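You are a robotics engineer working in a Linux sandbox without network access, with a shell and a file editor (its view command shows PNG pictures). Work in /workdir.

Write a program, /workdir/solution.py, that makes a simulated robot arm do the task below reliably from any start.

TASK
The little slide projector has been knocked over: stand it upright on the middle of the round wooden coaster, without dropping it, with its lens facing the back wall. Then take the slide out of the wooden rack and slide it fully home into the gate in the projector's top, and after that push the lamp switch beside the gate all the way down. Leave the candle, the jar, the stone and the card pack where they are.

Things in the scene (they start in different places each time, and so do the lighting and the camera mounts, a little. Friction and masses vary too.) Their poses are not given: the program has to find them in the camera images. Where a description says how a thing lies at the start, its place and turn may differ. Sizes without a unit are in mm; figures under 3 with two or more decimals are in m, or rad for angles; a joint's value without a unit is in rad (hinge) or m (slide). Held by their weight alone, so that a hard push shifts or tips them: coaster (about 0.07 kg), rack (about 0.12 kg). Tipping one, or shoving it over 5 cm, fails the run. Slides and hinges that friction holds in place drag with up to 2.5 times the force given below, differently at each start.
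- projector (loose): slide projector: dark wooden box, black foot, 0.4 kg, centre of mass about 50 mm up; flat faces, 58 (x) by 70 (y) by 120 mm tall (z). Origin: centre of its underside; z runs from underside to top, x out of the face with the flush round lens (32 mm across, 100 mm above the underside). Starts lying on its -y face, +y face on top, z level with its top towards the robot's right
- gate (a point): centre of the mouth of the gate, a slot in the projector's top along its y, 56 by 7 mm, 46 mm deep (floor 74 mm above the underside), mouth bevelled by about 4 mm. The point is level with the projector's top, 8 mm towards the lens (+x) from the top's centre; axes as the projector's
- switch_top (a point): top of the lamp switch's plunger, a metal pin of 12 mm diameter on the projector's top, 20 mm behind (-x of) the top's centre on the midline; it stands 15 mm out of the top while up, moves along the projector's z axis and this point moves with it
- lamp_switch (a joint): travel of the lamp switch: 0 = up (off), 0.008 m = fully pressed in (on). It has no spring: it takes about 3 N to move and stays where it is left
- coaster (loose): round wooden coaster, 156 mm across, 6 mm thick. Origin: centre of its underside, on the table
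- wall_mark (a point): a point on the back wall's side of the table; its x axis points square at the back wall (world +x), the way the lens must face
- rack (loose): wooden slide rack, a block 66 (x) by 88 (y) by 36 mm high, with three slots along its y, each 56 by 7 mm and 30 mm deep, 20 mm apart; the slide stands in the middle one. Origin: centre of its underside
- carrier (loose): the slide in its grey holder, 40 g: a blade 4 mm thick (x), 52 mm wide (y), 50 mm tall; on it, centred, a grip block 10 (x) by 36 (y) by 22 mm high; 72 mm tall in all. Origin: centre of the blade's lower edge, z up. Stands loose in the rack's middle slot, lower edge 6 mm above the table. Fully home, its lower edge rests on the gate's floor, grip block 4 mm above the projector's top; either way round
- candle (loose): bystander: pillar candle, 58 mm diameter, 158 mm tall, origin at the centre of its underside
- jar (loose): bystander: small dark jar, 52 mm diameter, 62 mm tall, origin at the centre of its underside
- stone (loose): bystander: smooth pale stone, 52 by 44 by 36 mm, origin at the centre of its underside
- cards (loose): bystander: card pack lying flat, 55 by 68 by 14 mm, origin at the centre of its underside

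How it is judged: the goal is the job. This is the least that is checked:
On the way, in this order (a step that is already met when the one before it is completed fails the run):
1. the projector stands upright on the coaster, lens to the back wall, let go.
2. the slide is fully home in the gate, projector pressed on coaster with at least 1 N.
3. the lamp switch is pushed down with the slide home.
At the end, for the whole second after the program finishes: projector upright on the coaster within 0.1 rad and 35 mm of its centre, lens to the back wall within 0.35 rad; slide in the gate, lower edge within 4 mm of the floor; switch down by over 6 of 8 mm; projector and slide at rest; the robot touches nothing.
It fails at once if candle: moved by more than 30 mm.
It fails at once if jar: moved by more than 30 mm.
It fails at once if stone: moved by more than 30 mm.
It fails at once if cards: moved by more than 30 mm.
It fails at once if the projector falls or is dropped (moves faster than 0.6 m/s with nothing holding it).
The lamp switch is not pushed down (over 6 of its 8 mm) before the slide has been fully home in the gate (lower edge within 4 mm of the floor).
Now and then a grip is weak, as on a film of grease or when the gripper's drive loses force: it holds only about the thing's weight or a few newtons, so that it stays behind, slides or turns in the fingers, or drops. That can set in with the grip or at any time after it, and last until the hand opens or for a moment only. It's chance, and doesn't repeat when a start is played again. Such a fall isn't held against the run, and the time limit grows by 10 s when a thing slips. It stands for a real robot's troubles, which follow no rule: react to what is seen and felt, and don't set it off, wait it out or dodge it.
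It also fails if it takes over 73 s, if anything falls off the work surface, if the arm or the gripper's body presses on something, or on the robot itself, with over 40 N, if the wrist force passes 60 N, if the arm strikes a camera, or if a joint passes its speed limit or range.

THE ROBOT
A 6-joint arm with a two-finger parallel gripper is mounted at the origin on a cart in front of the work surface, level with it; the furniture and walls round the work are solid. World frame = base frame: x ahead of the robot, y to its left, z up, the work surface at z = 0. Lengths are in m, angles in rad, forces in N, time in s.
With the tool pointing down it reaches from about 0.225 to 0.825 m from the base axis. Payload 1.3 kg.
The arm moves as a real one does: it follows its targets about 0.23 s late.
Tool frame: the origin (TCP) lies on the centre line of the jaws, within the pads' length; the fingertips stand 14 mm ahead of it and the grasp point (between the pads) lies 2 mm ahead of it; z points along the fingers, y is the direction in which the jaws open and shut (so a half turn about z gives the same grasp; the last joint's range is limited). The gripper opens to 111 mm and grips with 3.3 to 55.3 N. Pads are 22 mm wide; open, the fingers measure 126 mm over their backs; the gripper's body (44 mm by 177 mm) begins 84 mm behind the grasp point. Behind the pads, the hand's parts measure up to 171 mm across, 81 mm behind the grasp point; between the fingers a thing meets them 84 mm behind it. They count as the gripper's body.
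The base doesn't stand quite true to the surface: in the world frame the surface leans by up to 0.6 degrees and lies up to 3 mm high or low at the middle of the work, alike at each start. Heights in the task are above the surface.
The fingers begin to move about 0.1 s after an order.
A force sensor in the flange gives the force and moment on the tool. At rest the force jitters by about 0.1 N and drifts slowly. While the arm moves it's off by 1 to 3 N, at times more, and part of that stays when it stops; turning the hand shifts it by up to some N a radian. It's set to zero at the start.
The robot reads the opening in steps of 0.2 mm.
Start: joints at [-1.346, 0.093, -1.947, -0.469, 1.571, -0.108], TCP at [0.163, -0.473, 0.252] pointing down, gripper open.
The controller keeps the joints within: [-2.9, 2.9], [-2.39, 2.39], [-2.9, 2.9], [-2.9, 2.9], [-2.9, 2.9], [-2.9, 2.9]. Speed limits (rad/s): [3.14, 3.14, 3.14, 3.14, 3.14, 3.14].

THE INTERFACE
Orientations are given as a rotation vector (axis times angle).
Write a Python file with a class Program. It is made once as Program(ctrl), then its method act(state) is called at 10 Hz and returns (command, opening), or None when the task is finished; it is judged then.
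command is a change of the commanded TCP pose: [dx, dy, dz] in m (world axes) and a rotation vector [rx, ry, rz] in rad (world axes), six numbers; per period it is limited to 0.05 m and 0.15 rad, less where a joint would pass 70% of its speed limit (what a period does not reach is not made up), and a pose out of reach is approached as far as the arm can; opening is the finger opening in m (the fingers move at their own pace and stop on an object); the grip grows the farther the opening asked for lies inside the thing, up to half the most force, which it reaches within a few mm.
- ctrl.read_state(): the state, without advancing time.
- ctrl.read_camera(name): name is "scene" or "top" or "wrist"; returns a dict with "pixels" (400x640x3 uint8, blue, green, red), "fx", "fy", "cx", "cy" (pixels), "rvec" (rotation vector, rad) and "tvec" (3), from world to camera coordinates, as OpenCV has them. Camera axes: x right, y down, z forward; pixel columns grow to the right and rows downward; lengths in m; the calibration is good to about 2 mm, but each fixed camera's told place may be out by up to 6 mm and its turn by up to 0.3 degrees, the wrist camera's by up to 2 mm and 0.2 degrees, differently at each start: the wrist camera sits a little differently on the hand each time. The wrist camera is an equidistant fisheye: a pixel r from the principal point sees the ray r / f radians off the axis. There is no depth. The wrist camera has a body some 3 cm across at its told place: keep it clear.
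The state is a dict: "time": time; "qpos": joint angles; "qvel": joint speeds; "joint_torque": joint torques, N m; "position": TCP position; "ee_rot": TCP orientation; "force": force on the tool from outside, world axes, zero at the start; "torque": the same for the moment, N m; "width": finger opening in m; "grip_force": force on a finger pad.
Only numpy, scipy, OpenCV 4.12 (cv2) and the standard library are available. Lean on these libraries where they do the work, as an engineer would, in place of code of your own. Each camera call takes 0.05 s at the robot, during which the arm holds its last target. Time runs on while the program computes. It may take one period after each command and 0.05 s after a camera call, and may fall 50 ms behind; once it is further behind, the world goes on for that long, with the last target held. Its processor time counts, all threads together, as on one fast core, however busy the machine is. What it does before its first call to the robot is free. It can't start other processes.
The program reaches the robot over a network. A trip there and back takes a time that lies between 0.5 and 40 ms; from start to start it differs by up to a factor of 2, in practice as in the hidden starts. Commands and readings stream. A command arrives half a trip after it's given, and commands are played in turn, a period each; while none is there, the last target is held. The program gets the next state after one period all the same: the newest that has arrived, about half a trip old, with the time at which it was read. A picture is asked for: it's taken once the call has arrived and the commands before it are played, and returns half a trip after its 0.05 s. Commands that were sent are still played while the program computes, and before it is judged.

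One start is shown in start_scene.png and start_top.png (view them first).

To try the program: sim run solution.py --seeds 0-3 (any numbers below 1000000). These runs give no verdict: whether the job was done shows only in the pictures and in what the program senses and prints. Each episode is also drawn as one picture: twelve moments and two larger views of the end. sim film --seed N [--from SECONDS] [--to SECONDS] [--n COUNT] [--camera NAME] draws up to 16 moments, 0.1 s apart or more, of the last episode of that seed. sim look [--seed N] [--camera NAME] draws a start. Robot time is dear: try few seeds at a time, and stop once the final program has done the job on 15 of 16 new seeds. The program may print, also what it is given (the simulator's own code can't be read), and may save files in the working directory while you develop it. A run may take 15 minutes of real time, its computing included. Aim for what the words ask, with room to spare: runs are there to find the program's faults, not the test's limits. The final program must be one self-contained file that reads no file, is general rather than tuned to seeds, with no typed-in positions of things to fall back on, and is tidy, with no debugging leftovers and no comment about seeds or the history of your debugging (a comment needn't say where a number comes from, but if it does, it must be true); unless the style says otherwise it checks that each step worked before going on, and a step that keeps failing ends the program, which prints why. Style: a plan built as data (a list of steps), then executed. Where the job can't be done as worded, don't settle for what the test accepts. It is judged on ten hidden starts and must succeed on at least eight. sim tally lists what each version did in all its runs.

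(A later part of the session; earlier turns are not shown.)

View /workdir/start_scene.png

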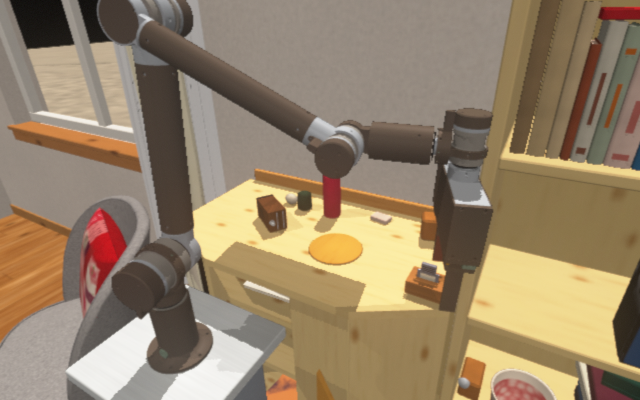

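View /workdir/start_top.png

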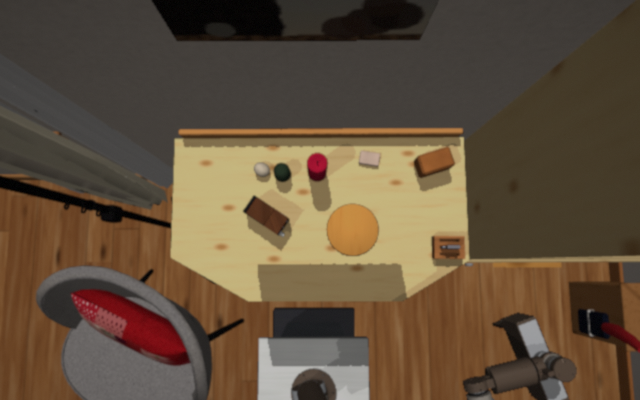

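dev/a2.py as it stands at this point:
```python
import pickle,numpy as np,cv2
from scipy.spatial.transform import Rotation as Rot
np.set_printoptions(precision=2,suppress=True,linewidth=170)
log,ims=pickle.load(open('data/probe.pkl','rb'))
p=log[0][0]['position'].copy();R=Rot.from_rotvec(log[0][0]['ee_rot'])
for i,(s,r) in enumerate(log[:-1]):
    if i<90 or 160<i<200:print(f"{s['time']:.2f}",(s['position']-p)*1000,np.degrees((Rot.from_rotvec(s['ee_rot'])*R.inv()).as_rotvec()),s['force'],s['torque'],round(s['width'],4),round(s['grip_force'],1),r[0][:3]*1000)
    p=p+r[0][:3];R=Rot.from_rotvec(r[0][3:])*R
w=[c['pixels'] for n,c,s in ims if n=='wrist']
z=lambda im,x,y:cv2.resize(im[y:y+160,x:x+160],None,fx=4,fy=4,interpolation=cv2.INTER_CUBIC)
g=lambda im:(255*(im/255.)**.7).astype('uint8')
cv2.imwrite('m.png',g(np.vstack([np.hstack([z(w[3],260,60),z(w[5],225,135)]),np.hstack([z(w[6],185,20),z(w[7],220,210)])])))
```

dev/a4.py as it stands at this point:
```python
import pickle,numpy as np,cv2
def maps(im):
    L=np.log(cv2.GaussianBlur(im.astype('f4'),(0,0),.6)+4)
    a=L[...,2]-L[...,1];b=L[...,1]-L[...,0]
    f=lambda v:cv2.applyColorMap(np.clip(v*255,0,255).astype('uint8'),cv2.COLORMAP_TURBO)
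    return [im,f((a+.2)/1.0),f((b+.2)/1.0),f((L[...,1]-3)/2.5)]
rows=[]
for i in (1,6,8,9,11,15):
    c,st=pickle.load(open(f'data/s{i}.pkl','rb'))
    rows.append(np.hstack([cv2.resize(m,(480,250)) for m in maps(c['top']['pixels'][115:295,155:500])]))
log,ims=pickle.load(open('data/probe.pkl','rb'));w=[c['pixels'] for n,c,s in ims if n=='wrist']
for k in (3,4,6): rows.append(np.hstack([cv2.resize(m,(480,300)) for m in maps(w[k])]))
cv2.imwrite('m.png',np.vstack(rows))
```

```bash
cd /workdir; cat > solution.py <<'E'
"""Stand the slide projector on the coaster, load the slide and switch the lamp on.

The job is the list PLAN at the end of this file; Program executes it step by step.
Things are found by fitting their outlines to the pictures, grasps and routes are
chosen with a collision model of the arm, and every contact is made under a force guard.
Poses are 4x4 matrices in the world frame; units are m, rad, N and s.
"""
from collections import Counter, deque, namedtuple
from itertools import product

import cv2
import numpy as np
from numpy.linalg import inv, norm
from scipy.optimize import least_squares
from scipy.spatial.transform import Rotation

cv2.setNumThreads(1)

PERIOD = 0.1
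X, Y, Z = np.eye(3)


class Setback(Exception):
    """A step did not work; the message says why."""


# ---------------------------------------------------------------- poses

def frame(rotation=np.eye(3), position=np.zeros(3)):
    rotation, position = np.asarray(rotation), np.asarray(position)
    pose = np.zeros(np.broadcast_shapes(rotation.shape[:-2], position.shape[:-1]) + (4, 4))
    pose[..., :3, :3], pose[..., :3, 3], pose[..., 3, 3] = rotation, position, 1
    return pose


def shift(position):
    return frame(position=position)


def spin(rotvec):
    return frame(Rotation.from_rotvec(rotvec).as_matrix())


def turn(axis, angle):
    return spin(np.multiply.outer(angle, axis))


def moved(pose, points):
    return points @ np.swapaxes(pose[..., :3, :3], -1, -2) + pose[..., None, :3, 3]


def raised(pose, height):
    return shift(height * Z) @ pose


def rotvec_between(start, end):
    return Rotation.from_matrix(end[..., :3, :3] @ np.swapaxes(start[..., :3, :3], -1, -2)).as_rotvec()


def heading(pose):
    return np.arctan2(pose[1, 0], pose[0, 0])


def tilt(direction):
    return np.arccos(np.clip(direction[..., 2], -1, 1))


def grid(*axes):
    return np.array(list(product(*axes)), float)


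# ---------------------------------------------------------------- the work cell

# The work surface in the base frame, measured by touching it at three places.
SURFACE = shift(0.0012 * Z) @ spin([-0.006, -0.0026, 0])
DESK = np.float32([(0.747, 0.423), (0.383, 0.423), (0.253, 0.195),
                   (0.253, -0.262), (0.372, -0.465), (0.747, -0.465)])

# An obstacle is an upright prism over a turned rectangle that is grown by a radius.
Obstacle = namedtuple("Obstacle", "x y yaw half_x half_y radius top")
FLOOR = Obstacle(0, 0, 0, 2, 2, 0, 0)
FURNITURE = [
    Obstacle(1.262, 0, 0, 0.5, 2, 0.004, 2),               # back wall
    Obstacle(1.247, 0, 0, 0.5, 2, 0.004, 0.055),           # ledge along the back wall
    Obstacle(0.87, -0.963, 0, 0.5, 0.5, 0.004, 2),         # bookcase
    Obstacle(0.66, -0.361, 0.34, 0.033, 0.056, 0.006, 0.08),  # fixed box in the desk's corner
    Obstacle(0, 0, 0, 0, 0, 0.11, 0.3),                    # the robot's own base
]


def distances(points, obstacles):
    """Signed distances from points (..., 3) to each obstacle: (..., obstacles)."""
    x, y, yaw, half_x, half_y, radius, top = np.float32(obstacles).T
    points = np.float32(points)
    dx, dy, up = points[..., :1] - x, points[..., 1:2] - y, points[..., 2:] - top

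    def corner(a, b):
        return np.sqrt(np.maximum(a, 0) ** 2 + np.maximum(b, 0) ** 2) + np.minimum(np.maximum(a, b), 0)

    cos, sin = np.cos(yaw), np.sin(yaw)
    return corner(corner(abs(cos * dx + sin * dy) - half_x, abs(cos * dy - sin * dx) - half_y) - radius, up)


# ---------------------------------------------------------------- the robot's geometry

SHOULDER, UPPER_ARM, FOREARM, WRIST_LINK, WRIST_OFFSET, TOOL = 0.206, 0.4106, 0.3374, 0.1581, 0.0537, 0.2099
TOOL_AT_ZERO = frame([[0, -1, 0], [0, 0, -1], [1, 0, 0]])
START_JOINTS = np.array([-1.346, 0.093, -1.947, -0.469, 1.571, -0.108])
JOINT_LOW = np.array([-2.8, -1.0, -2.65, -2.2, 0.3, -2.82])   # inside the ranges, off the singularities
JOINT_HIGH = np.array([2.8, 1.6, -0.3, 2.2, 2.84, 2.82])
FINGERTIP = 0.014
POINTING_DOWN = frame([[0, -1, 0], [-1, 0, 0], [0, 0, -1]])


def forward(q):
    """Frames of the elbow, of joint 4 and of the tool."""
    q = np.moveaxis(q, -1, 0)
    elbow = turn(Z, q[0]) @ shift(SHOULDER * Z) @ turn(Y, q[1]) @ shift(UPPER_ARM * Z)
    fourth = elbow @ turn(Y, -q[2]) @ shift(FOREARM * Z)
    wrist = fourth @ turn(Y, q[3]) @ shift([0, WRIST_OFFSET, WRIST_LINK]) @ turn(Z, q[4]) @ turn(Y, -q[5])
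    return elbow, fourth, wrist @ TOOL_AT_ZERO @ shift(TOOL * Z)


def inverse(poses):
    """Joint angles on the arm's branch for tool poses (n, 4, 4)."""
    x, y, z = (poses[:, :3, 3] - TOOL * poses[:, :3, 2]).T
    reach = np.sqrt(np.maximum(x * x + y * y - WRIST_OFFSET ** 2, 0))
    q1 = np.arctan2(y, x) - np.arctan2(WRIST_OFFSET, reach)
    hand = turn(Z, -q1) @ poses
    pitch = np.arctan2(-hand[:, 2, 2], hand[:, 0, 2])
    q5 = np.arccos(np.clip(-hand[:, 1, 2], -1, 1))
    q6 = np.arctan2(-hand[:, 1, 0], -hand[:, 1, 1])
    out, up = reach - WRIST_LINK * np.sin(pitch), z - SHOULDER - WRIST_LINK * np.cos(pitch)
    bend = np.arccos(np.clip((out ** 2 + up ** 2 - UPPER_ARM ** 2 - FOREARM ** 2) / (2 * UPPER_ARM * FOREARM), -1, 1))
    q2 = np.arctan2(out, up) - np.arctan2(FOREARM * np.sin(bend), UPPER_ARM + FOREARM * np.cos(bend))
    return np.stack([q1, q2, -bend, pitch - q2 - bend, q5, q6], 1)


def finger(opening, side, heights):
    """Points along the four long edges of one finger, in the tool frame."""
    return np.array([(x, side * (opening / 2 + outer * (0.008 + 0.05 * (FINGERTIP - z))), z)
                     for x, outer, z in product((-0.011, 0.011), (0, 1), heights)])


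def hand_spheres(opening, load):
    """Rows (x, y, z, radius) in the tool frame that cover the hand and the points `load` it carries."""
    heights = (FINGERTIP, -0.015, -0.045)
    groups = [(grid((-0.022, 0.022), np.linspace(-0.088, 0.088, 7), (-0.08, -0.12, -0.16)), 0.005),
              (finger(opening, 1, heights), 0), (finger(opening, -1, heights), 0),
              (grid((0.045, 0.078), (0.01,), (-0.151,)), 0.028),         # camera and its bracket
              (grid((0,), (0,), (-0.175, -TOOL, -0.245)), 0.048),        # wrist
              (load, 0.002)]
    return np.vstack([np.c_[points, np.full(len(points), radius)] for points, radius in groups])


def crowding(poses, spheres, obstacles):
    """Cost of each tool pose: 0 with room all round, more near obstacles or limits, inf if impossible."""
    q = inverse(poses)
    elbow, fourth, _ = forward(q)
    arm = np.concatenate([moved(fourth, grid((0,), (-0.03, WRIST_OFFSET), (0, -0.1))), elbow[:, None, :3, 3]], 1)
    points = np.concatenate([moved(poses, spheres[:, :3]), arm], 1)
    radii = np.r_[spheres[:, 3], np.full(arm.shape[1], 0.055)]
    room = (distances(points, obstacles) - radii[:, None]).min(1)
    slack = np.minimum(q - JOINT_LOW, JOINT_HIGH - q)
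    wanted = np.where([obstacle == FLOOR for obstacle in obstacles], 0.015, 0.03)
    cost = 4 * (np.maximum(1 - room / wanted, 0) ** 2).sum(1) + (np.maximum(1 - slack / 0.25, 0) ** 2).sum(1)
    return np.where((room.min(1) < -0.002) | (slack.min(1) < 0), np.inf, cost)


def effort(start, end):
    """Rough time needed between tool poses."""
    return abs(inverse(end.reshape(-1, 4, 4)) - inverse(start.reshape(-1, 4, 4))).max(1) / 1.5


def curve(start, end, along, bulge=0.0, height=0.0, square=False, lead=1.0):
    """Tool poses at the fractions `along` of a Bezier curve.

    The curve bulges along x and rises towards `height`, steeply at both ends if `square`.
    The hand turns early if lead < 1 and late if lead > 1.
    """
    a, b = start[:3, 3], end[:3, 3]
    handles = np.array([a, b] if square else [(2 * a + b) / 3, (a + 2 * b) / 3]) + bulge * X
    handles[:, 2] = np.maximum(handles[:, 2], height)
    s = along[:, None]
    position = (1 - s) ** 3 * a + 3 * s * (1 - s) * ((1 - s) * handles[0] + s * handles[1]) + s ** 3 * b
    s = s / (s + lead * (1 - s))
    q_start, q_end = inverse(np.array([start, end]))
    if abs(q_end[5] - q_start[5]) > 1.5:    # the shortest turn might cross the last joint's limit
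        attitude = forward(q_start + s * (q_end - q_start))[2]
    else:
        attitude = spin(s * rotvec_between(start, end)) @ start
    return frame(attitude[:, :3, :3], position)


def choose_route(start, end, spheres, obstacles):
    """Shape of the shortest curve between two tool poses that keeps well clear of everything."""
    lowest = min(start[2, 3], end[2, 3])
    options = sorted((3 * abs(bulge) + 5 * max(height - lowest, 0) + 0.15 * square + 0.1 * (lead != 1),
                      bulge, height, square, lead)
                     for bulge, height, square, lead in product(
                         (0, -0.07, -0.14, -0.22, 0.07), (0, lowest + 0.03, 0.22, 0.32), (False, True), (1, 0.3, 3.3)))
    along = np.linspace(0, 1, 8 + int(norm(end[:3, 3] - start[:3, 3]) / 0.035 + 4 * effort(start, end)[0]))
    at_ends = np.minimum(crowding(np.array([start, end]), spheres, obstacles), 8)
    best_cost, best = np.inf, None
    for detour, *shape in options:
        if detour >= best_cost:
            break
        poses = curve(start, end, along, *shape)
        cost = detour + max(crowding(poses[1:-1], spheres, obstacles).max() - at_ends.max(), 0)
        if cost < best_cost and abs(np.diff(inverse(poses), axis=0)).max() < 1.5:
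            best_cost, best = cost, shape
    if best is None:
        raise Setback("there is no clear route")
    return best


# ---------------------------------------------------------------- shapes of the things

# A cue is a weighting of log(blue, green, red) that is about 1 higher on a thing than around it.
# Weights that sum to zero make it blind to shadows.
DARK_WOOD = np.array([0.6, -1.95, 1.0]) / 0.35
RED_WOOD = np.array([-0.3, -0.7, 1.0]) / 0.2
YELLOW_WOOD = np.array([-1.0, 0.5, 0.5]) / 0.25
GREY = np.array([1.0, 0.0, -1.0]) / 0.4
CRIMSON = np.array([1.0, -2.0, 1.0]) / 1.0
DARK_GREEN = np.array([0.0, 0.7, -1.0]) / 0.4
PALE = np.array([1.0, -1.0, 0.0]) / 0.15

# Each row of an Edges table is a short piece of an edge, with the normals of the two faces that meet there.
Edges = namedtuple("Edges", "point span normal_a normal_b cue thickness")


def prism(corners, bottom, top, cue, place=np.eye(4), spacing=0.008):
    """Edges of a prism over a convex, anticlockwise polygon."""
    corners = np.c_[corners, np.zeros(len(corners))]
    following = np.roll(corners, -1, 0)
    normals = np.cross(following - corners, Z)
    normals /= norm(normals, axis=1, keepdims=True)
    thickness = min(cv2.minAreaRect(np.float32(corners[:, :2]))[1])
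    rows = []
    for a, b, side, previous in zip(corners, following, normals, np.roll(normals, 1, 0)):
        for begin, end, normal in ((a + bottom * Z, b + bottom * Z, -Z), (a + top * Z, b + top * Z, Z),
                                   (a + bottom * Z, a + top * Z, previous)):
            count = int(np.ceil(norm(end - begin) / spacing))
            span = (end - begin) / count
            rows += [(begin + (i + 0.5) * span, span, side, normal) for i in range(count)]
    point, span, normal_a, normal_b = np.swapaxes(rows, 0, 1) @ place[:3, :3].T
    return Edges(point + place[:3, 3], span, normal_a, normal_b,
                 np.tile(cue, (len(rows), 1)), np.full(len(rows), thickness))


def rectangle(size_x, size_y, x=0.0, y=0.0):
    return np.array([(-1, -1), (1, -1), (1, 1), (-1, 1)]) * (size_x / 2, size_y / 2) + (x, y)


def circle(diameter, x=0.0, y=0.0, sides=12):
    angles = np.arange(sides) * 2 * np.pi / sides
    return diameter / 2 * np.c_[np.cos(angles), np.sin(angles)] + (x, y)


class Shape:
    """A thing's bounding size, its visible parts and the boxes (size x, size y, bottom, top) that can hide them."""

    def __init__(self, size, cue, is_round=False, parts=None, details=(), solids=()):
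        self.size, self.cue, self.is_round = np.array(size), cue, is_round
        self.centre = size[2] / 2 * Z
        footprint = circle(size[0], sides=24 if size[0] > 0.1 else 12) if is_round else rectangle(*size[:2])
        self.rough = prism(footprint, 0, size[2], cue, spacing=0.04 if is_round else max(size) / 4)
        parts = parts or [prism(footprint, 0, size[2], cue)]
        self.edges = Edges(*map(np.concatenate, zip(*parts, *details)))
        self.solids = solids
        self.hull = grid((-0.5, 0, 0.5), (-0.5, 0, 0.5), np.linspace(0, 1, 4)) * size

    def middle(self, pose):
        return moved(pose, self.centre[None])[..., 0, :]

    def resting(self, x, y, yaw=0.0, face=np.eye(4), level=0.0):
        """Pose on the surface, or `level` above it, centred over (x, y) after the turn `face`."""
        height = level + abs(face[2, :3]) @ self.size / 2
        middle = np.stack(np.broadcast_arrays(x, y, height), -1)
        return SURFACE @ shift(middle) @ turn(Z, yaw) @ face @ shift(-self.centre)

    def mirrored(self, pose):
        """The poses that fill the same box."""
        halves = spin(np.pi * np.array([0 * Z, X, Y, Z]))
        return pose @ shift(self.centre) @ halves @ shift(-self.centre)

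    def obstacle(self, pose, margin):
        points = moved(pose, self.hull)
        top = points[:, 2].max() + margin
        if self.is_round:
            return Obstacle(*pose[:2, 3], 0, 0, 0, self.size[0] / 2 + margin, top)
        (x, y), (size_x, size_y), degrees = cv2.minAreaRect(np.float32(points[:, :2]))
        return Obstacle(x, y, np.radians(degrees), size_x / 2, size_y / 2, margin, top)


def on_side(quarter, half_depth):
    """Frame on one of the projector's four sides: x along its foot, y up, z outwards."""
    return turn(Z, quarter * np.pi / 2) @ frame([[0, 0, 1], [1, 0, 0], [0, 1, 0]], half_depth * X)


PROJECTOR_TOP, GATE_X, GATE_FLOOR, SWITCH_X = 0.12, 0.008, 0.074, -0.02
SWITCH_UP, SWITCH_DOWN = 0.135, 0.127
COASTER_TOP, RACK_TOP, RACK_FLOOR, SLIDE_TOP = 0.006, 0.036, 0.006, 0.072

SHAPES = {
    "projector": Shape(
        (0.058, 0.07, PROJECTOR_TOP), DARK_WOOD, solids=[(0.058, 0.07, 0, PROJECTOR_TOP)],
        details=[prism(rectangle(0.0032, 0.061, GATE_X + x), PROJECTOR_TOP, 0.1205, GREY) for x in (-0.01, 0.01)]
        + [prism(circle(0.012, SWITCH_X), 0.124, SWITCH_UP, GREY),
           prism(circle(0.018, SWITCH_X), PROJECTOR_TOP, 0.121, GREY),
           prism(circle(0.032, 0, 0.1), 0, 0.0005, GREY, on_side(0, 0.029))]                     # lens
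        + [prism(rectangle(width, 0.005, 0, 0.0025), 0, 0.0002, GREY, on_side(quarter, depth), 0.015)  # foot
           for quarter, (width, depth) in enumerate([(0.07, 0.029), (0.058, 0.035)] * 2)]),
    "slide": Shape(
        (0.01, 0.052, SLIDE_TOP), GREY, solids=[(0.004, 0.052, 0, 0.05), (0.01, 0.036, 0.05, SLIDE_TOP)],
        parts=[prism(rectangle(0.004, 0.052), 0, 0.05, GREY, spacing=0.002),
               prism(rectangle(0.01, 0.036), 0.05, SLIDE_TOP, GREY, spacing=0.002)]),
    "rack": Shape((0.066, 0.088, RACK_TOP), RED_WOOD),
    "coaster": Shape((0.156, 0.156, COASTER_TOP), YELLOW_WOOD, is_round=True),
    "candle": Shape((0.058, 0.058, 0.158), CRIMSON, is_round=True),
    "jar": Shape((0.052, 0.052, 0.062), DARK_GREEN, is_round=True),
    "cards": Shape((0.055, 0.068, 0.014), PALE),
    "stone": Shape((0.048, 0.048, 0.036), PALE, is_round=True),
}
BYSTANDERS = ("candle", "jar", "cards", "stone")
UPRIGHT, ON_Y_FACE, ON_X_FACE = np.eye(4), turn(X, np.pi / 2), turn(Y, np.pi / 2)
IN_RACK, IN_GATE = shift(RACK_FLOOR * Z), shift([GATE_X, 0, GATE_FLOOR])

# pose: the tool in the thing's frame; width: of the thing between the pads; cost: how much it is disliked.
Grasp = namedtuple("Grasp", "pose width cost")


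def tool_frame(approach, jaws, position):
    return frame(np.c_[np.cross(jaws, approach), jaws, approach], position)


def projector_grasps():
    """Across either pair of sides, from any slant, above the centre of mass so that it would hang upright."""
    for (jaws, across, width), sign, slant in product(((X, Y, 0.058), (Y, X, 0.07)), (1, -1),
                                                      np.radians(np.arange(-75, 76, 7.5))):
        pose = tool_frame(-np.cos(slant) * Z - np.sin(slant) * across, sign * jaws, 0.065 * Z)
        camera_sees_top = pose[2, 0] > -0.01
        yield Grasp(pose, width, 0.3 * (width > 0.06) + 0.8 * (not camera_sees_top))


def slide_grasps():
    """By the grip block: from above, or slanted across its ends for a slide that lies flat."""
    for sign in (1, -1):
        yield Grasp(tool_frame(-Z, sign * X, 0.066 * Z), 0.01, 0)
        yield Grasp(tool_frame(-Z, sign * Y, 0.066 * Z), 0.036, 4)
        for side, slant in product((1, -1), np.radians([50, 60])):
            approach = -np.cos(slant) * Z - side * np.sin(slant) * X
            along_tips = side * np.cos(slant) * X - np.sin(slant) * Z
            low_corner = np.array([-side * 0.003, 0, 0.067])
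            yield Grasp(tool_frame(approach, sign * Y, low_corner + 0.011 * along_tips - FINGERTIP * approach),
                        0.036, 4)


GRASPS = {"projector": list(projector_grasps()), "slide": list(slide_grasps())}


# ---------------------------------------------------------------- seeing

Fit = namedtuple("Fit", "pose score")
GOOD_FIT = 0.55


class View:
    """One picture, with the means to fit shapes to it. Give `tool` and `opening` for the wrist camera."""

    LOG = np.log(np.arange(256, dtype=np.float32) + 6)

    def __init__(self, shot, tool=None, opening=0.0):
        self.to_camera = shift(shot["tvec"]) @ spin(shot["rvec"])
        self.eye = inv(self.to_camera)[:3, 3]
        self.focal, self.principal = np.array([shot["fx"], shot["fy"]]), np.array([shot["cx"], shot["cy"]])
        self.tool = tool
        visible = np.ones(shot["pixels"].shape[:2], np.uint8)
        if tool is not None:
            self.mask_hand(visible, opening)
        colour = cv2.GaussianBlur(cv2.LUT(shot["pixels"], self.LOG), (3, 3), 0.7)
        self.image = np.dstack([colour, np.float32(visible)])

    def mask_hand(self, visible, opening):
        def pixels(points):
            return np.int32(np.round(self.project(moved(self.tool, points))))

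        for side in (1, -1):
            cv2.fillConvexPoly(visible, cv2.convexHull(pixels(finger(opening, side, (FINGERTIP, -0.07)))), 0)
        body = pixels(grid((0.011,), np.linspace(-0.2, 0.2, 21), (-0.066,)))
        cv2.fillPoly(visible, [np.int32(np.vstack([body, (body[-1, 0], 2000), (body[0, 0], 2000)]))], 0)

    def project(self, points):
        local = points @ self.to_camera[:3, :3].T + self.to_camera[:3, 3]
        if self.tool is None:
            scale = 1 / local[..., 2]
        else:
            off_axis = np.hypot(local[..., 0], local[..., 1]) + 1e-9
            scale = np.arctan2(off_axis, local[..., 2]) / off_axis
        return local[..., :2] * scale[..., None] * self.focal + self.principal

    def sample(self, pixels, image=None):
        """Log colours and visibility at pixels (..., 2)."""
        count, row = pixels.size // 2, 1024
        where = np.zeros((count // row + 1, row, 2), np.float32)
        where.reshape(-1, 2)[:count] = pixels.reshape(-1, 2)
        values = cv2.remap(self.image if image is None else image, where, None, cv2.INTER_LINEAR)
        values = values.reshape(-1, 4)[:count].reshape(pixels.shape[:-1] + (4,))
        return values[..., :3], values[..., 3] > 0.99

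    def outline(self, edges, solids, poses, above):
        """The pieces of edge that lie on the outline for each pose, no lower than the height `above`.

        Returns pose index, piece index, pixel, outward normal, length in pixels and pixels per metre.
        """
        eyes = np.einsum("nji,nj->ni", poses[:, :3, :3], self.eye - poses[:, :3, 3])
        facing_a, facing_b = (eyes @ n.T > (edges.point * n).sum(1) for n in (edges.normal_a, edges.normal_b))
        high = poses[:, 2, :3] @ edges.point.T + poses[:, 2, 3:] > above
        which, piece = np.nonzero((facing_a != facing_b) & high)
        for size_x, size_y, bottom, top in solids:
            half = np.array([size_x, size_y, top - bottom]) / 2 - 0.0002
            point, ray = edges.point[piece] - (top + bottom) / 2 * Z, eyes[which] - edges.point[piece] + 1e-9
            ends = (-half - point) / ray, (half - point) / ray
            enter, leave = np.minimum(*ends).max(1), np.maximum(*ends).min(1)
            same_colour = len(solids) > 1    # then an edge in front of a solid doesn't show either
            shows = (enter > leave) | ((leave < 0) & (not same_colour))
            which, piece = which[shows], piece[shows]
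        ray = eyes[which] - edges.point[piece]
        depth = norm(ray, axis=1)
        outward = np.cross(ray, edges.span[piece])
        length = norm(outward, axis=1) + 1e-12
        outward *= (np.sign((outward * (edges.normal_a + edges.normal_b)[piece]).sum(1)) / length)[:, None]
        rotation = poses[which, :3, :3]
        world = np.einsum("nij,nj->ni", rotation, edges.point[piece]) + poses[which, :3, 3]
        pixel = self.project(world)
        normal = self.project(world + 0.001 * np.einsum("nij,nj->ni", rotation, outward)) - pixel
        normal /= norm(normal, axis=1, keepdims=True) + 1e-12
        return which, piece, pixel, normal, length * self.focal[0] / depth ** 2, self.focal[0] / depth

    def score(self, shape, poses, slack=0.0, rough=False, above=-1.0):
        """For each pose, the share of its outline that shows the right contrast, within `slack` metres."""
        edges, solids = (shape.rough, ()) if rough else (shape.edges, shape.solids)
        which, piece, pixel, normal, length, scale = self.outline(edges, solids, poses, above)
        reach = np.maximum(slack * scale, 1.5)
        inside, seen_in = self.sample(pixel - normal * np.minimum(reach, edges.thickness[piece] * scale / 2)[:, None])
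        outside, seen_out = self.sample(pixel + normal * reach[:, None])
        contrast = np.tanh(1.5 * ((inside - outside) * edges.cue[piece]).sum(1))
        seen = length * (seen_in & seen_out)
        total, shown, whole = (np.bincount(which, w, len(poses)) for w in (seen * contrast, seen, length))
        return total / (np.maximum(shown, 0.4 * whole) + 1e-9)

    def refine(self, shape, pose, freedom, axes=None, reaches=(8, 4, 2), above=-1.0):
        """Pull the outline onto the nearest edges in the picture.

        freedom: the likely error of the pose along and about the axes of the frame `axes`.
        """
        axes = shift(shape.middle(pose)) if axes is None else axes
        in_axes, edges, change = inv(axes) @ pose, shape.edges, np.zeros(6)

        def posed(change):
            step = change * freedom
            return axes @ frame(cv2.Rodrigues(step[3:])[0], step[:3]) @ in_axes

        def misfit(change, points, found, normal, weight):
            error = ((self.project(moved(posed(change), points)) - found) * normal).sum(1)
            return np.r_[weight * error / (1 + (3 * error / reach) ** 2) ** 0.4, change]

        for reach in reaches:
            _, piece, pixel, normal, length, _ = self.outline(edges, shape.solids, posed(change)[None], above)
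            offsets = np.arange(-reach - 1, reach + 1.1, 0.25)
            colour, seen = self.sample(pixel[:, None] + offsets[:, None] * normal[:, None])
            cue = np.einsum("nkc,nc->nk", colour, edges.cue[piece])
            fall, offsets = (cue[:, :-8] - cue[:, 8:]) * (seen[:, :-8] & seen[:, 8:]), offsets[4:-4]
            best = (fall * (1 - 0.3 * (offsets / reach) ** 2)).argmax(1)
            strength = np.clip(2 * fall[np.arange(len(best)), best] - 0.4, 0, 1)
            weight = strength * np.sqrt(np.minimum(length / 4, 1))
            change = least_squares(misfit, change, method="lm", xtol=1e-3, ftol=1e-3, args=(
                edges.point[piece], pixel + offsets[best, None] * normal, normal, weight)).x
        pose = posed(change)
        return Fit(pose, self.score(shape, pose[None], above=above)[0])

    def search(self, shape, spots, faces, freedom, level=0.0, tries=2):
        """Best fit of a thing that rests on one of `faces` (or a mirror image), centred near one of `spots`."""
        middles = moved(SURFACE, np.c_[spots, np.full(len(spots), level + min(shape.size) / 2)])
        pixels = self.project(middles)
        patch = max(int(0.04 * self.focal[0] / self.eye[2]), 1)
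        colour, _ = self.sample(pixels, cv2.blur(self.image, (patch, patch)))
        promise = np.where(self.sample(pixels)[1], colour @ shape.cue, -np.inf)
        spots = spots[np.argsort(-promise)[:600 if shape.is_round else 220]]
        yaws = [0.0] if shape.is_round else np.arange(12) * np.pi / 12
        x, y, yaw = np.c_[np.repeat(spots, len(yaws), 0), np.tile(yaws, len(spots))].T
        fits = []
        for face in faces:
            poses = shape.resting(x, y, yaw, face, level)
            scores = self.score(shape, poses, 0.008, rough=True)
            for _ in range(tries):
                best = scores.argmax()
                alike = (np.hypot(x - x[best], y - y[best]) < 0.025) & (abs(np.sin(yaw - yaw[best])) < 0.6)
                scores[alike] = -1
                fits.append(self.fit_any_way(shape, poses[best], freedom))
        return max(fits, key=lambda fit: fit.score)

    def fit_any_way(self, shape, pose, freedom):
        """Refine a pose, and decide by the details which way round the thing is."""
        reach = int(np.clip(0.01 * self.focal[0] / norm(self.eye - pose[:3, 3]), 4, 14))
        fit = self.refine(shape, pose, freedom, reaches=(reach, reach // 2 + 1, 2))
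        if not shape.solids:
            return fit
        mirrors = shape.mirrored(fit.pose)
        mirrors = mirrors[mirrors[:, 2, 2] > -0.5]
        best = self.score(shape, mirrors, 0.003).argmax()
        other = self.refine(shape, mirrors[best], freedom, reaches=(reach // 2 + 1, 3, 2)) if best else fit
        return max(fit, other, key=lambda fit: fit.score)

    def fit_in_hand(self, shape, expected):
        """Fit a held thing: near the `expected` pose if it is there, else slid and turned between the pads."""
        tight = np.array([0.003, 0.002, 0.003, 0.005, 0.02, 0.005])
        fit = self.refine(shape, expected, tight, self.tool)
        if fit.score > 0.7:
            return fit
        x, z, angle = grid(np.linspace(-0.018, 0.018, 5), np.linspace(-0.006, 0.03, 5), np.arange(-1.65, 1.7, 0.15)).T
        poses = self.tool @ shift(np.c_[x, 0 * x, z]) @ turn(Y, angle) @ inv(self.tool) @ expected
        likely = np.argsort(-self.score(shape, poses, 0.005))[:3]
        others = [self.refine(shape, pose, tight * [3, 1, 3, 1, 5, 1], self.tool, (14, 8, 4, 2))
                  for pose in poses[likely]]
        other = max(others, key=lambda fit: fit.score)
        return other if other.score > fit.score + 0.1 else fit


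FLAT = np.array([0.02, 0.02, 0.001, 0.002, 0.002, 0.3])       # freedom of a thing resting on a known level
FALLEN = np.array([0.02, 0.02, 0.004, 0.03, 0.03, 0.3])       # of one that may lie across the coaster's rim
IN_SLOT = np.array([0.0015, 0.002, 0.001, 0.003, 0.05, 0.02])  # of the slide in a slot
DESK_SPOTS = np.array([spot for spot in grid(np.arange(0.25, 0.75, 0.01), np.arange(-0.47, 0.43, 0.01))
                       if cv2.pointPolygonTest(DESK, tuple(spot), True) > 0.01])


# ---------------------------------------------------------------- moving

class Arm:
    """Motion primitives. Each is a generator that yields one (command, opening) per period."""

    def __init__(self):
        self.target = forward(START_JOINTS)[2]
        self.opening = 0.1
        self.held_width = None
        self.state = None
        self.forces = deque(maxlen=4)

    def update(self, state):
        self.state = state
        self.forces.append(np.array(state["force"]))

    @property
    def pose(self):
        return shift(self.state["position"]) @ spin(self.state["ee_rot"])

    def send(self, pose):
        command = np.r_[pose[:3, 3] - self.target[:3, 3], rotvec_between(self.target, pose)]
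        self.target = pose
        yield command, self.opening
        if self.held_width and self.state["width"] < self.held_width - 0.004:
            self.held_width = None
            raise Setback("it slipped out of the fingers")

    def wait(self, periods):
        for _ in range(periods):
            yield from self.send(self.target)

    def settle(self, tolerance=0.002):
        for _ in range(8):
            if (norm(self.pose[:3, 3] - self.target[:3, 3]) < tolerance
                    and norm(rotvec_between(self.pose, self.target)) < 5 * tolerance):
                return
            yield from self.wait(1)

    def move(self, end, shape=(), speed=0.5):
        """Follow a curve (a straight line by default) with smooth ends, and stop at a bump."""
        start, along = self.target, np.linspace(0, 1, 41)
        poses = curve(start, end, along, *shape)
        durations = np.max([norm(np.diff(poses[:, :3, 3], axis=0), axis=1) / speed,
                            norm(rotvec_between(poses[:-1], poses[1:]), axis=1) / 1.35,
                            abs(np.diff(inverse(poses), axis=0)).max(1) / 1.7], 0) + 1e-6
        clock = np.r_[0, np.cumsum(durations)]
        ramp = [1, 2, 2, 1] if clock[-1] > 0.3 else [1, 2, 1]
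        progress = np.cumsum(np.convolve(np.ones(int(np.ceil(clock[-1] / PERIOD))), ramp))
        for pose in curve(start, end, np.interp(progress / progress[-1] * clock[-1], clock, along), *shape):
            yield from self.send(pose)
            if norm(self.forces[-1] - self.forces[0]) > 18 and self.forces[-1] @ (pose - self.pose)[:3, 3] < 0:
                yield from self.send(frame(pose[:3, :3], self.pose[:3, 3]))
                raise Setback("the hand bumped into something")

    def rise(self, height, speed=0.3):
        yield from self.move(raised(self.target, height), speed=speed)

    def descend(self, stages, limit):
        """Go straight down through stages (height, speed) until the force grows by `limit`.

        The wrist gives way sideways under load, so the line is held by feedback.
        Returns the height of the tool at the contact, or None if there was none.
        """
        yield from self.settle()
        line, baseline = self.target.copy(), np.mean(list(self.forces)[-2:], 0)[2]
        heights, trim = [line[2, 3]], np.zeros(3)
        for bottom, speed in stages:
            while heights[-1] > bottom:
                heights.append(max(heights[-1] - speed * PERIOD, bottom))
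        for height in heights[1:] + heights[-1:] * 3:
            trim[:2] = np.clip(trim[:2] + 0.2 * (line - self.pose)[:2, 3], -0.004, 0.004)
            yield from self.send(shift(trim) @ raised(line, height - line[2, 3]))
            if self.forces[-1][2] - baseline > limit:
                contact = self.pose[2, 3]
                yield from self.send(raised(line, contact - line[2, 3]))
                return contact
        return None

    def set_fingers(self, opening):
        """Move the fingers and wait until they have stopped."""
        self.held_width, self.opening = None, opening
        yield from self.wait(2)
        for _ in range(10):
            before = self.state["width"]
            yield from self.wait(1)
            if abs(self.state["width"] - before) < 0.0005 or abs(self.state["width"] - opening) < 0.001:
                return


# ---------------------------------------------------------------- the job

class Job:
    """What is known of the scene, and the steps that change it."""

    def __init__(self, ctrl):
        self.ctrl, self.arm = ctrl, Arm()
        self.poses = {}          # last known pose of each thing
        self.lost = set()        # things that have moved unseen since
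        self.holding = None      # name of the thing in the hand
        self.in_hand = None      # its pose in the tool frame
        self.goal = None         # where it is to go
        self.felt_home = False
        self.top_camera_checked = False

    # -- what is known

    def obstacles(self, *ignored):
        return [FLOOR] + FURNITURE + [
            SHAPES[name].obstacle(pose, 0.008 if name in BYSTANDERS else 0.0)
            for name, pose in self.poses.items() if name not in (*ignored, *self.lost, self.holding)]

    def free_spots(self, *ignored, room=0.0):
        things = self.obstacles("coaster", *ignored)[1:]
        return DESK_SPOTS[distances(np.c_[DESK_SPOTS, np.zeros(len(DESK_SPOTS))], things).min(1) > room
                          if room <= 0 else
                          distances(np.c_[DESK_SPOTS, np.full(len(DESK_SPOTS), 0.005)], things).min(1) > room]

    def spheres(self):
        load = moved(self.in_hand, SHAPES[self.holding].hull) if self.holding else np.zeros((0, 3))
        return hand_spheres(self.arm.held_width or max(self.arm.opening, self.arm.state["width"]), load)

    def on_coaster(self, yaw=0.0):
        return SHAPES["projector"].resting(*self.poses["coaster"][:2, 3], yaw, level=COASTER_TOP)

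    def projector_stands(self, within=0.015, facing=0.12):
        pose = self.poses["projector"]
        return ("projector" not in self.lost and tilt(pose[:3, 2]) < 0.07 and abs(heading(pose)) < facing
                and norm((pose - self.poses["coaster"])[:2, 3]) < within)

    def slide_in(self, name, seat):
        offset = (inv(self.poses[name] @ seat) @ self.poses["slide"])[:3, 3]
        return "slide" not in self.lost and self.holding != "slide" and norm(offset) < 0.012

    def slide_in_gate(self):
        return self.slide_in("projector", IN_GATE)

    # -- going and looking

    def travel(self, end, *ignored):
        shape = choose_route(self.arm.target, end, self.spheres(), self.obstacles(*ignored))
        yield from self.arm.move(end, shape, speed=0.3 if self.holding else 0.5)

    def choose(self, poses, costs, what):
        best = np.argmin(costs)
        if not np.isfinite(costs[best]):
            raise Setback(f"there is no room to {what}")
        return poses[best]

    def wrist_view(self):
        yield from self.arm.settle(0.003)
        shot = self.ctrl.read_camera("wrist")
        state = self.ctrl.read_state()
        return View(shot, shift(state["position"]) @ spin(state["ee_rot"]), state["width"])

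    def look_at(self, point, height=0.08, then=None):
        """Take a picture from above a point, from a pose that is on the way to the tool pose `then`."""
        yaw, extra = grid(np.arange(24) * np.pi / 12, (0, 0.04, 0.08, 0.12)).T
        poses = shift(point + np.outer(height + extra, Z)) @ turn(Z, yaw) @ POINTING_DOWN @ shift(-0.05 * X)
        costs = crowding(poses, self.spheres(), self.obstacles()) + effort(self.arm.target, poses) + 8 * extra
        if then is not None:
            costs += 1.3 * effort(poses, then)
        yield from self.travel(self.choose(poses, costs, "look"))
        return (yield from self.wrist_view())

    def hunt(self, name, faces, levels):
        """Find a thing that has got away: look from high up where it was, then over both halves of the desk."""
        shape, best = SHAPES[name], Fit(None, GOOD_FIT)
        self.lost.add(name)
        self.arm.opening = 0.11
        for x, y in (np.clip(self.poses[name][:2, 3], (0.38, -0.3), 0.6), (0.5, 0.2), (0.5, -0.2)):
            view = yield from self.look_at(np.array([x, y, 0]), 0.24)
            for spots, level in levels:
                best = max(best, view.search(shape, spots, faces, FALLEN, level), key=lambda fit: fit.score)
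            if best.pose is not None:
                self.poses[name] = best.pose
                self.lost.remove(name)
                return
        raise Setback(f"the {name} is nowhere to be seen")

    def update(self, view, name, freedom=FLAT):
        """Fit a thing near its last known pose; tells whether it is still there."""
        fit = view.fit_any_way(SHAPES[name], self.poses[name], freedom)
        if fit.score > GOOD_FIT:
            self.poses[name] = fit.pose
        return fit.score > GOOD_FIT

    def update_slide_in(self, view, name, seat):
        """Fit the slide in the slot of the rack or of the projector; tells whether it stands there."""
        seated = self.poses[name] @ seat
        rim = self.poses[name][2, 3] + SHAPES[name].size[2]
        fit = view.refine(SHAPES["slide"], seated, IN_SLOT, seated @ shift(0.015 * Z), (5, 3, 2), above=rim)
        if fit.score > GOOD_FIT:
            self.poses["slide"] = fit.pose
            self.lost.discard("slide")
        return fit.score > GOOD_FIT

    # -- handling

    def choose_grasp(self, name, goals):
        """The grasp and goal, of (pose, cost) pairs, that leave the hand most room at both ends."""
        pose, best = self.poses[name], (np.inf, None, None)
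        around = self.obstacles(name)
        at_goal = self.obstacles(name, "projector")
        for goal, goal_cost in goals:
            if goal_cost >= best[0]:
                break
            for grasp in GRASPS[name]:
                pick, place = pose @ grasp.pose, goal @ grasp.pose
                slants = tilt(-np.array([pick, place])[:, :3, 2])
                cost = goal_cost + grasp.cost + (slants ** 2).sum()
                if slants.max() > 1.35 or cost >= best[0] or (name == "slide" and slants[0] > 0.8):
                    continue
                spheres = hand_spheres(grasp.width + 0.03, np.zeros((0, 3)))
                cost += sum(crowding(np.array([tool, raised(tool, 0.07)]), spheres, obstacles).max()
                            for tool, obstacles in ((pick, around), (place, at_goal)))
                cost += 0.5 * (effort(self.arm.target, pick) + effort(pick, place))[0]
                if cost < best[0]:
                    best = (cost, grasp, goal)
        if best[1] is None:
            raise Setback(f"there is no room to grasp the {name}")
        return best[1:]

    def goals(self, name):
        """Where a thing should go; for the projector also stopovers from which it can be taken again."""
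        if name == "slide":
            return [(self.poses["projector"] @ IN_GATE @ turn(Z, yaw), 0) for yaw in (0, np.pi)]
        goals = [(self.on_coaster(), 0)]
        goals += [(self.on_coaster(yaw), 7 + 0.3 * abs(yaw)) for yaw in np.radians([30, -30, 60, -60, 90, -90, 180])]
        spots = self.free_spots("projector", room=0.12)
        spots = spots[(spots[:, 0] > 0.4) & (abs(spots[:, 1]) < 0.3)
                      & (norm(spots - self.poses["coaster"][:2, 3], axis=1) > 0.15)]
        return goals + [(SHAPES[name].resting(*spot, face=ON_Y_FACE), 16) for spot in spots[::len(spots) // 4 + 1]]

    def planned_pick(self, name):
        return self.poses[name] @ self.choose_grasp(name, self.goals(name))[0].pose

    def clear_of(self, name, tool):
        """How far the tool must rise for the fingers to pass over a thing."""
        top = moved(self.poses[name], SHAPES[name].hull)[:, 2].max()
        return top + (0.045 if name == "projector" else 0.032) - tool[2, 3]

    def take(self, name):
        grasp, self.goal = self.choose_grasp(name, self.goals(name))
        pick = self.poses[name] @ grasp.pose
        height = pick[2, 3]
        self.arm.opening = grasp.width + 0.03
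        yield from self.travel(raised(pick, self.clear_of(name, pick)))
        if name == "slide" and tilt(self.poses[name][:3, 2]) > 1:
            # It lies flat and is thin: feel for what it lies on, and close just above that.
            yield from self.arm.descend([(height + 0.008, 0.06), (height - 0.008, 0.008)], 3)
            yield from self.arm.rise(0.001)
        elif (yield from self.arm.descend([(height + 0.012, 0.1), (height, 0.06)], 8)):
            raise Setback(f"a finger landed on something beside the {name}")
        yield from self.arm.set_fingers(max(grasp.width - 0.015, 0))
        if abs(self.arm.state["width"] - grasp.width) > 0.003:
            self.lost.add(name)
            raise Setback(f"the fingers closed to {self.arm.state['width'] * 1000:.0f} mm, not on the {name}")
        short = (inv(self.arm.pose) @ pick)[:3, 3] * (1, 0, 1)
        self.holding, self.in_hand = name, shift(short) @ inv(grasp.pose)
        self.arm.held_width = grasp.width

    def let_go(self, gap):
        name, self.holding = self.holding, None
        self.poses[name] = self.arm.pose @ self.in_hand
        yield from self.arm.set_fingers(self.arm.state["width"] + gap)
        yield from self.arm.rise(max(self.clear_of(name, self.arm.target), 0.02), speed=0.2)

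    def projector_shifted(self):
        """Look at the held projector; if it has slid or turned in the fingers, note how it sits now."""
        view = yield from self.wrist_view()
        fit = view.fit_in_hand(SHAPES["projector"], view.tool @ self.in_hand)
        seen = inv(view.tool) @ fit.pose
        change = seen @ inv(self.in_hand)
        shifted = fit.score > GOOD_FIT and (norm(change[:3, 3]) > 0.007
                                            or norm(rotvec_between(seen, self.in_hand)) > 0.06)
        if shifted:
            self.in_hand = seen
        return shifted

    def nearest_rest(self):
        """The pose in which the held projector could be put down right here with the least turning."""
        shape, pose = SHAPES["projector"], self.arm.pose @ self.in_hand
        up = max((Z, X, -X, Y, -Y), key=lambda axis: pose[2, :3] @ axis)
        righting = Rotation.align_vectors([Z], [pose[:3, :3] @ up])[0].as_matrix()
        middle = shape.middle(pose)[:2]
        over_coaster = norm(middle - self.poses["coaster"][:2, 3]) < 0.11
        return shape.resting(*middle, face=frame(righting @ pose[:3, :3]), level=COASTER_TOP * over_coaster)

    def set_down(self, goal):
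        """Lower the projector into a pose, making up for any slip in the fingers, and let go once it is borne."""
        for _ in range(3):
            hover = raised(goal @ inv(self.in_hand), 0.02)
            if np.isinf(crowding(hover[None], self.spheres(), self.obstacles())[0]):
                goal = self.nearest_rest()
                hover = raised(goal @ inv(self.in_hand), 0.02)
            yield from self.travel(hover, "coaster")
            if not (yield from self.projector_shifted()):
                break
        height = hover[2, 3] - 0.02
        yield from self.arm.descend([(height + 0.004, 0.04), (height - 0.012, 0.012)], 3)
        yield from self.let_go(0.025)

    def press(self, point, travel, force):
        """Push down on a point with closed fingertips; returns the height at which they met `force`, if any."""
        self.arm.opening = 0.0
        offsets = np.radians([0, 20, -20, 45, -45, 90])
        yaw = heading(self.poses["projector"]) + np.r_[offsets, offsets + np.pi]
        poses = shift(point + FINGERTIP * Z) @ turn(Z, yaw) @ POINTING_DOWN
        costs = (crowding(poses, hand_spheres(0, np.zeros((0, 3))), self.obstacles("projector", "slide"))
                 + effort(self.arm.target, poses) + abs(np.r_[offsets, offsets]))
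        pose = self.choose(poses, costs, "press")
        height, above = pose[2, 3], max(self.clear_of("slide", pose), 0.015)
        yield from self.travel(raised(pose, above))
        yield from self.arm.set_fingers(0.0)
        contact = yield from self.arm.descend([(height + 0.004, 0.05), (height - travel - 0.012, 0.012)], force)
        yield from self.arm.rise(above + travel)
        return contact and contact - FINGERTIP

    def back_off(self):
        """After a setback: keep what is still held, and get the hand clear."""
        if self.holding and not self.arm.held_width:
            self.poses[self.holding] = self.arm.pose @ self.in_hand
            self.lost.add(self.holding)
            self.holding = None
        if self.holding:
            yield from self.arm.rise(0.02)
        elif self.arm.target[2, 3] < 0.2 and (self.lost or self.arm.target[2, 3] < 0.1):
            yield from self.arm.set_fingers(min(self.arm.state["width"] + 0.02, 0.11))
            yield from self.arm.rise(0.21 - self.arm.target[2, 3])

    # -- the steps

    def survey(self):
        view = View(self.ctrl.read_camera("top"))
        self.poses.clear()
        for name in ("candle", "coaster", "projector", "rack", "jar", "cards", "stone"):
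            fit = view.search(SHAPES[name], self.free_spots(), [ON_Y_FACE if name == "projector" else UPRIGHT], FLAT)
            if fit.score < 0.35:
                yield from self.arm.wait(1)
                raise Setback(f"the top camera doesn't show the {name}")
            self.poses[name] = fit.pose
        self.poses["slide"] = self.poses["rack"] @ IN_RACK

    def find_projector(self):
        shape = SHAPES["projector"]
        for _ in range(2):
            fallen = "projector" in self.lost
            if fallen:
                yield from self.hunt("projector", (UPRIGHT, ON_Y_FACE, ON_X_FACE), [(self.free_spots("projector"), 0.003)])
            before = shape.middle(self.poses["projector"])
            placed = self.projector_stands(0.03, 0.3)
            self.arm.opening = 0.1
            view = yield from self.look_at(before, 0.13, self.planned_pick("slide" if placed else "projector"))
            if self.update(view, "projector", FALLEN if fallen else FLAT):
                break
            self.lost.add("projector")
        else:
            raise Setback("the projector is not where it was seen")
        if not self.top_camera_checked and not fallen:
            # The top camera's error is much the same all over the desk.
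            error = shift((shape.middle(self.poses["projector"]) - before).clip(-0.012, 0.012) * (1, 1, 0))
            self.poses.update({name: error @ pose for name, pose in self.poses.items() if name != "projector"})
        self.top_camera_checked = True
        if norm((self.poses["coaster"][:3, 3] - before)[:2]) < 0.15:
            self.update(view, "coaster")

    def take_projector(self):
        yield from self.take("projector")
        yield from self.arm.rise(max(0.095 - self.arm.target[2, 3], 0.02), speed=0.12)
        if (yield from self.projector_shifted()):
            yield from self.set_down(self.nearest_rest())
            raise Setback("the projector moved in the fingers and was put down")

    def stand_projector(self):
        yield from self.set_down(self.goal)

    def check_projector(self):
        yield from self.find_projector()
        if not self.projector_stands():
            raise Setback("the projector does not yet stand on the coaster's middle, facing the wall")

    def find_slide(self):
        self.arm.opening = 0.07
        slots = [("rack", IN_RACK), ("projector", IN_GATE)]
        if "slide" not in self.lost:
            slots = slots[:1] if self.slide_in("rack", IN_RACK) else []
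        for name, seat in slots:
            seated = self.poses[name] @ seat
            if "slide" in self.lost and norm((seated - self.poses["slide"])[:2, 3]) > 0.04:
                continue
            then = None if "slide" in self.lost else self.planned_pick("slide")
            view = yield from self.look_at(seated[:3, 3] + SLIDE_TOP * Z, 0.06, then)
            self.update(view, name)
            if self.update_slide_in(view, name, seat):
                return
        levels = [(self.free_spots("slide"), 0.001)]
        for name in ("rack", "projector"):
            spots = self.poses[name][:2, 3] + grid(*[np.linspace(-0.04, 0.04, 9)] * 2)
            levels.append((spots, self.poses[name][2, 3] + SHAPES[name].size[2] - 0.004))
        yield from self.hunt("slide", [ON_X_FACE], levels)
        view = yield from self.look_at(SHAPES["slide"].middle(self.poses["slide"]), 0.08, self.planned_pick("slide"))
        if not self.update(view, "slide", FALLEN * [1, 1, 0.5, 0.3, 0.3, 1]):
            self.lost.add("slide")
            raise Setback("the slide is not where it was seen")

    def take_slide(self):
        if self.slide_in("rack", IN_RACK):
            # The jaws will stand it up straight, so aim at the slot, keeping the slide's place along it.
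            slot = self.poses["rack"] @ IN_RACK
            self.poses["slide"] = slot @ shift((inv(slot) @ self.poses["slide"])[1, 3] * Y)
        yield from self.take("slide")
        yield from self.arm.rise(0.055, speed=0.12)

    def insert_slide(self):
        def over_gate(slide_in_hand, height):
            gate = self.poses["projector"] @ IN_GATE
            gate = gate @ turn(Z, np.pi * (gate[:3, 0] @ self.goal[:3, 0] < 0))
            return raised(gate @ inv(slide_in_hand), depth + height)

        depth = PROJECTOR_TOP - GATE_FLOOR
        from_above = self.in_hand[2, 2] < -0.9
        yield from self.travel(over_gate(self.in_hand, 0.035) @ shift(-0.04 * from_above * X))
        # Slide and gate are measured in one picture, so the camera's mounting error drops out.
        view = yield from self.wrist_view()
        self.update(view, "projector")
        fit = view.fit_in_hand(SHAPES["slide"], view.tool @ self.in_hand)
        seen = self.in_hand
        if fit.score > GOOD_FIT:
            seen = inv(view.tool) @ fit.pose
            if norm(rotvec_between(seen, self.in_hand)) < 0.08:
                seen = frame(self.in_hand[:3, :3], seen[:3, 3])
        yield from self.arm.move(over_gate(seen, 0.025), speed=0.15)
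        home = over_gate(seen, -depth)[2, 3]
        yield from self.arm.settle(0.001)
        contact = yield from self.arm.descend([(home + depth + 0.004, 0.06), (home + depth - 0.008, 0.015),
                                               (home + 0.006, 0.05), (home - 0.007, 0.012)], 5)
        if contact and contact > home + depth / 2:
            yield from self.arm.rise(0.015)
            raise Setback("the slide caught on the gate's rim")
        self.felt_home = bool(contact) and abs(contact - home) < 0.003
        yield from self.let_go(0.008)

    def check_slide(self):
        self.arm.opening = 0.06
        view = yield from self.look_at(self.poses["projector"][:3, 3] + PROJECTOR_TOP * Z, 0.075)
        self.update(view, "projector")
        if not self.update_slide_in(view, "projector", IN_GATE):
            self.lost.add("slide")
            raise Setback("the slide is not in the gate")

    def push_slide_home(self):
        top = (self.poses["projector"] @ IN_GATE @ shift(SLIDE_TOP * Z))[:3, 3]
        height = yield from self.press(top + 0.006 * Z, 0.004, 7)
        if height is None or abs(height - top[2]) > 0.003:
            raise Setback("the slide does not go down to the gate's floor")
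        self.felt_home = True

    def press_switch(self):
        top = (self.poses["projector"] @ shift([SWITCH_X, 0, SWITCH_UP]))[:3, 3]
        travel = SWITCH_UP - SWITCH_DOWN
        height = yield from self.press(top, travel, 11)
        if height is None or abs(height - (top[2] - travel)) > 0.003:
            raise Setback("the switch did not go down to its stop")

    def check_result(self):
        yield from self.check_slide()
        if not self.projector_stands(0.025, 0.25):
            raise Setback("the projector has shifted on the coaster")


# action: what to do; retry: the action to go back to after a setback; done: true if the step is not needed.
Step = namedtuple("Step", "name action retry done", defaults=[lambda job: False])

PLAN = [
    Step("survey the desk", Job.survey, Job.survey),
    Step("find the projector", Job.find_projector, Job.find_projector),
    Step("take the projector", Job.take_projector, Job.find_projector, Job.projector_stands),
    Step("stand the projector", Job.stand_projector, Job.find_projector, lambda job: not job.holding),
    Step("check the projector", Job.check_projector, Job.take_projector),
    Step("find the slide", Job.find_slide, Job.find_slide),
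    Step("take the slide", Job.take_slide, Job.find_slide, Job.slide_in_gate),
    Step("insert the slide", Job.insert_slide, Job.find_slide, Job.slide_in_gate),
    Step("check the slide", Job.check_slide, Job.find_slide),
    Step("push the slide home", Job.push_slide_home, Job.check_slide, lambda job: job.felt_home),
    Step("press the switch", Job.press_switch, Job.check_slide),
    Step("check the result", Job.check_result, Job.check_result),
]
MOST_FAILURES = 4


class Program:
    def __init__(self, ctrl):
        self.job = Job(ctrl)
        self.commands = self.execute(PLAN)

    def act(self, state):
        self.job.arm.update(state)
        return next(self.commands, None)

    def execute(self, plan):
        job, actions = self.job, [step.action for step in plan]
        index, failures, upset = 0, Counter(), False
        while index < len(plan):
            step = plan[index]
            try:
                if upset:
                    upset = False
                    yield from job.back_off()
                if not step.done(job):
                    yield from step.action(job)
                index += 1
            except Setback as reason:
                print(f"{job.arm.state['time']:.1f} s, {step.name}: {reason}")
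                failures[index] += 1
                if failures[index] == MOST_FAILURES:
                    print(f"Giving up: '{step.name}' failed {MOST_FAILURES} times.")
                    return
                upset = True
                if not job.arm.held_width:
                    index = actions.index(step.retry)
                elif step.action in (Job.take_projector, Job.take_slide):
                    index += 1
        print(f"Done after {job.arm.state['time']:.1f} s.")
E
cat > dev/t1.py <<'E'
import sys,pickle,time;sys.path.insert(0,'/workdir')
from solution import *
np.set_printoptions(precision=3,suppress=True,linewidth=170)
def draw(im,view,shape,pose,k,col=(0,255,0),above=-1):
    _,_,px,*_=view.outline(shape.edges,shape.solids,pose[None],above)
    for p in (px+.5)*k: cv2.circle(im,tuple(np.int32(p)),1,col,-1)
if __name__=='__main__':
    log,_=pickle.load(open('data/probe.pkl','rb'))
    Q=np.array([s['qpos'] for s,_ in log]);T=forward(Q)[2];print(abs(T[:,:3,3]-[s['position'] for s,_ in log]).max(),abs(inverse(T)-Q).max(),forward(START_JOINTS)[2])
    o=[];L=[]
    old=View.search
    def srch(s,*a,**k):
        f=old(s,*a,**k);sc.append(f.score);return f
    View.search=srch
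    for i in range(16):
        c,st=pickle.load(open(f'data/s{i}.pkl','rb'));sc=[]
        class C: read_camera=staticmethod(lambda n:c[n])
        j=Job(C);j.arm.update(st);t=time.process_time()
        try:list(j.survey())
        except Setback as e:print(e)
        t=time.process_time()-t;t1=time.process_time()
        g,goal=j.choose_grasp('projector',j.goals('projector'))
        print(i,round(t,2),round(time.process_time()-t1,2),np.array(sc),'slant',np.degrees(tilt(-(j.poses['projector']@g.pose)[:3,2])).round(),g.cost,np.degrees(heading(goal)).round(),goal[2,2].round())
        L.append(j.poses)
        v=View(c['top']);im=cv2.resize(c['top']['pixels'],None,fx=2,fy=2,interpolation=cv2.INTER_CUBIC)
        for n,p in j.poses.items():draw(im,v,SHAPES[n],p,2,(255,0,0) if n=='stone' else (0,255,0))
        o.append(im[220:600,330:970])
    pickle.dump(L,open('data/layouts.pkl','wb'))
    cv2.imwrite('m.png',np.vstack([np.hstack(o[i:i+3]) for i in range(1,16,3)]))
E
OMP_NUM_THREADS=1 python3 dev/t1.py
```

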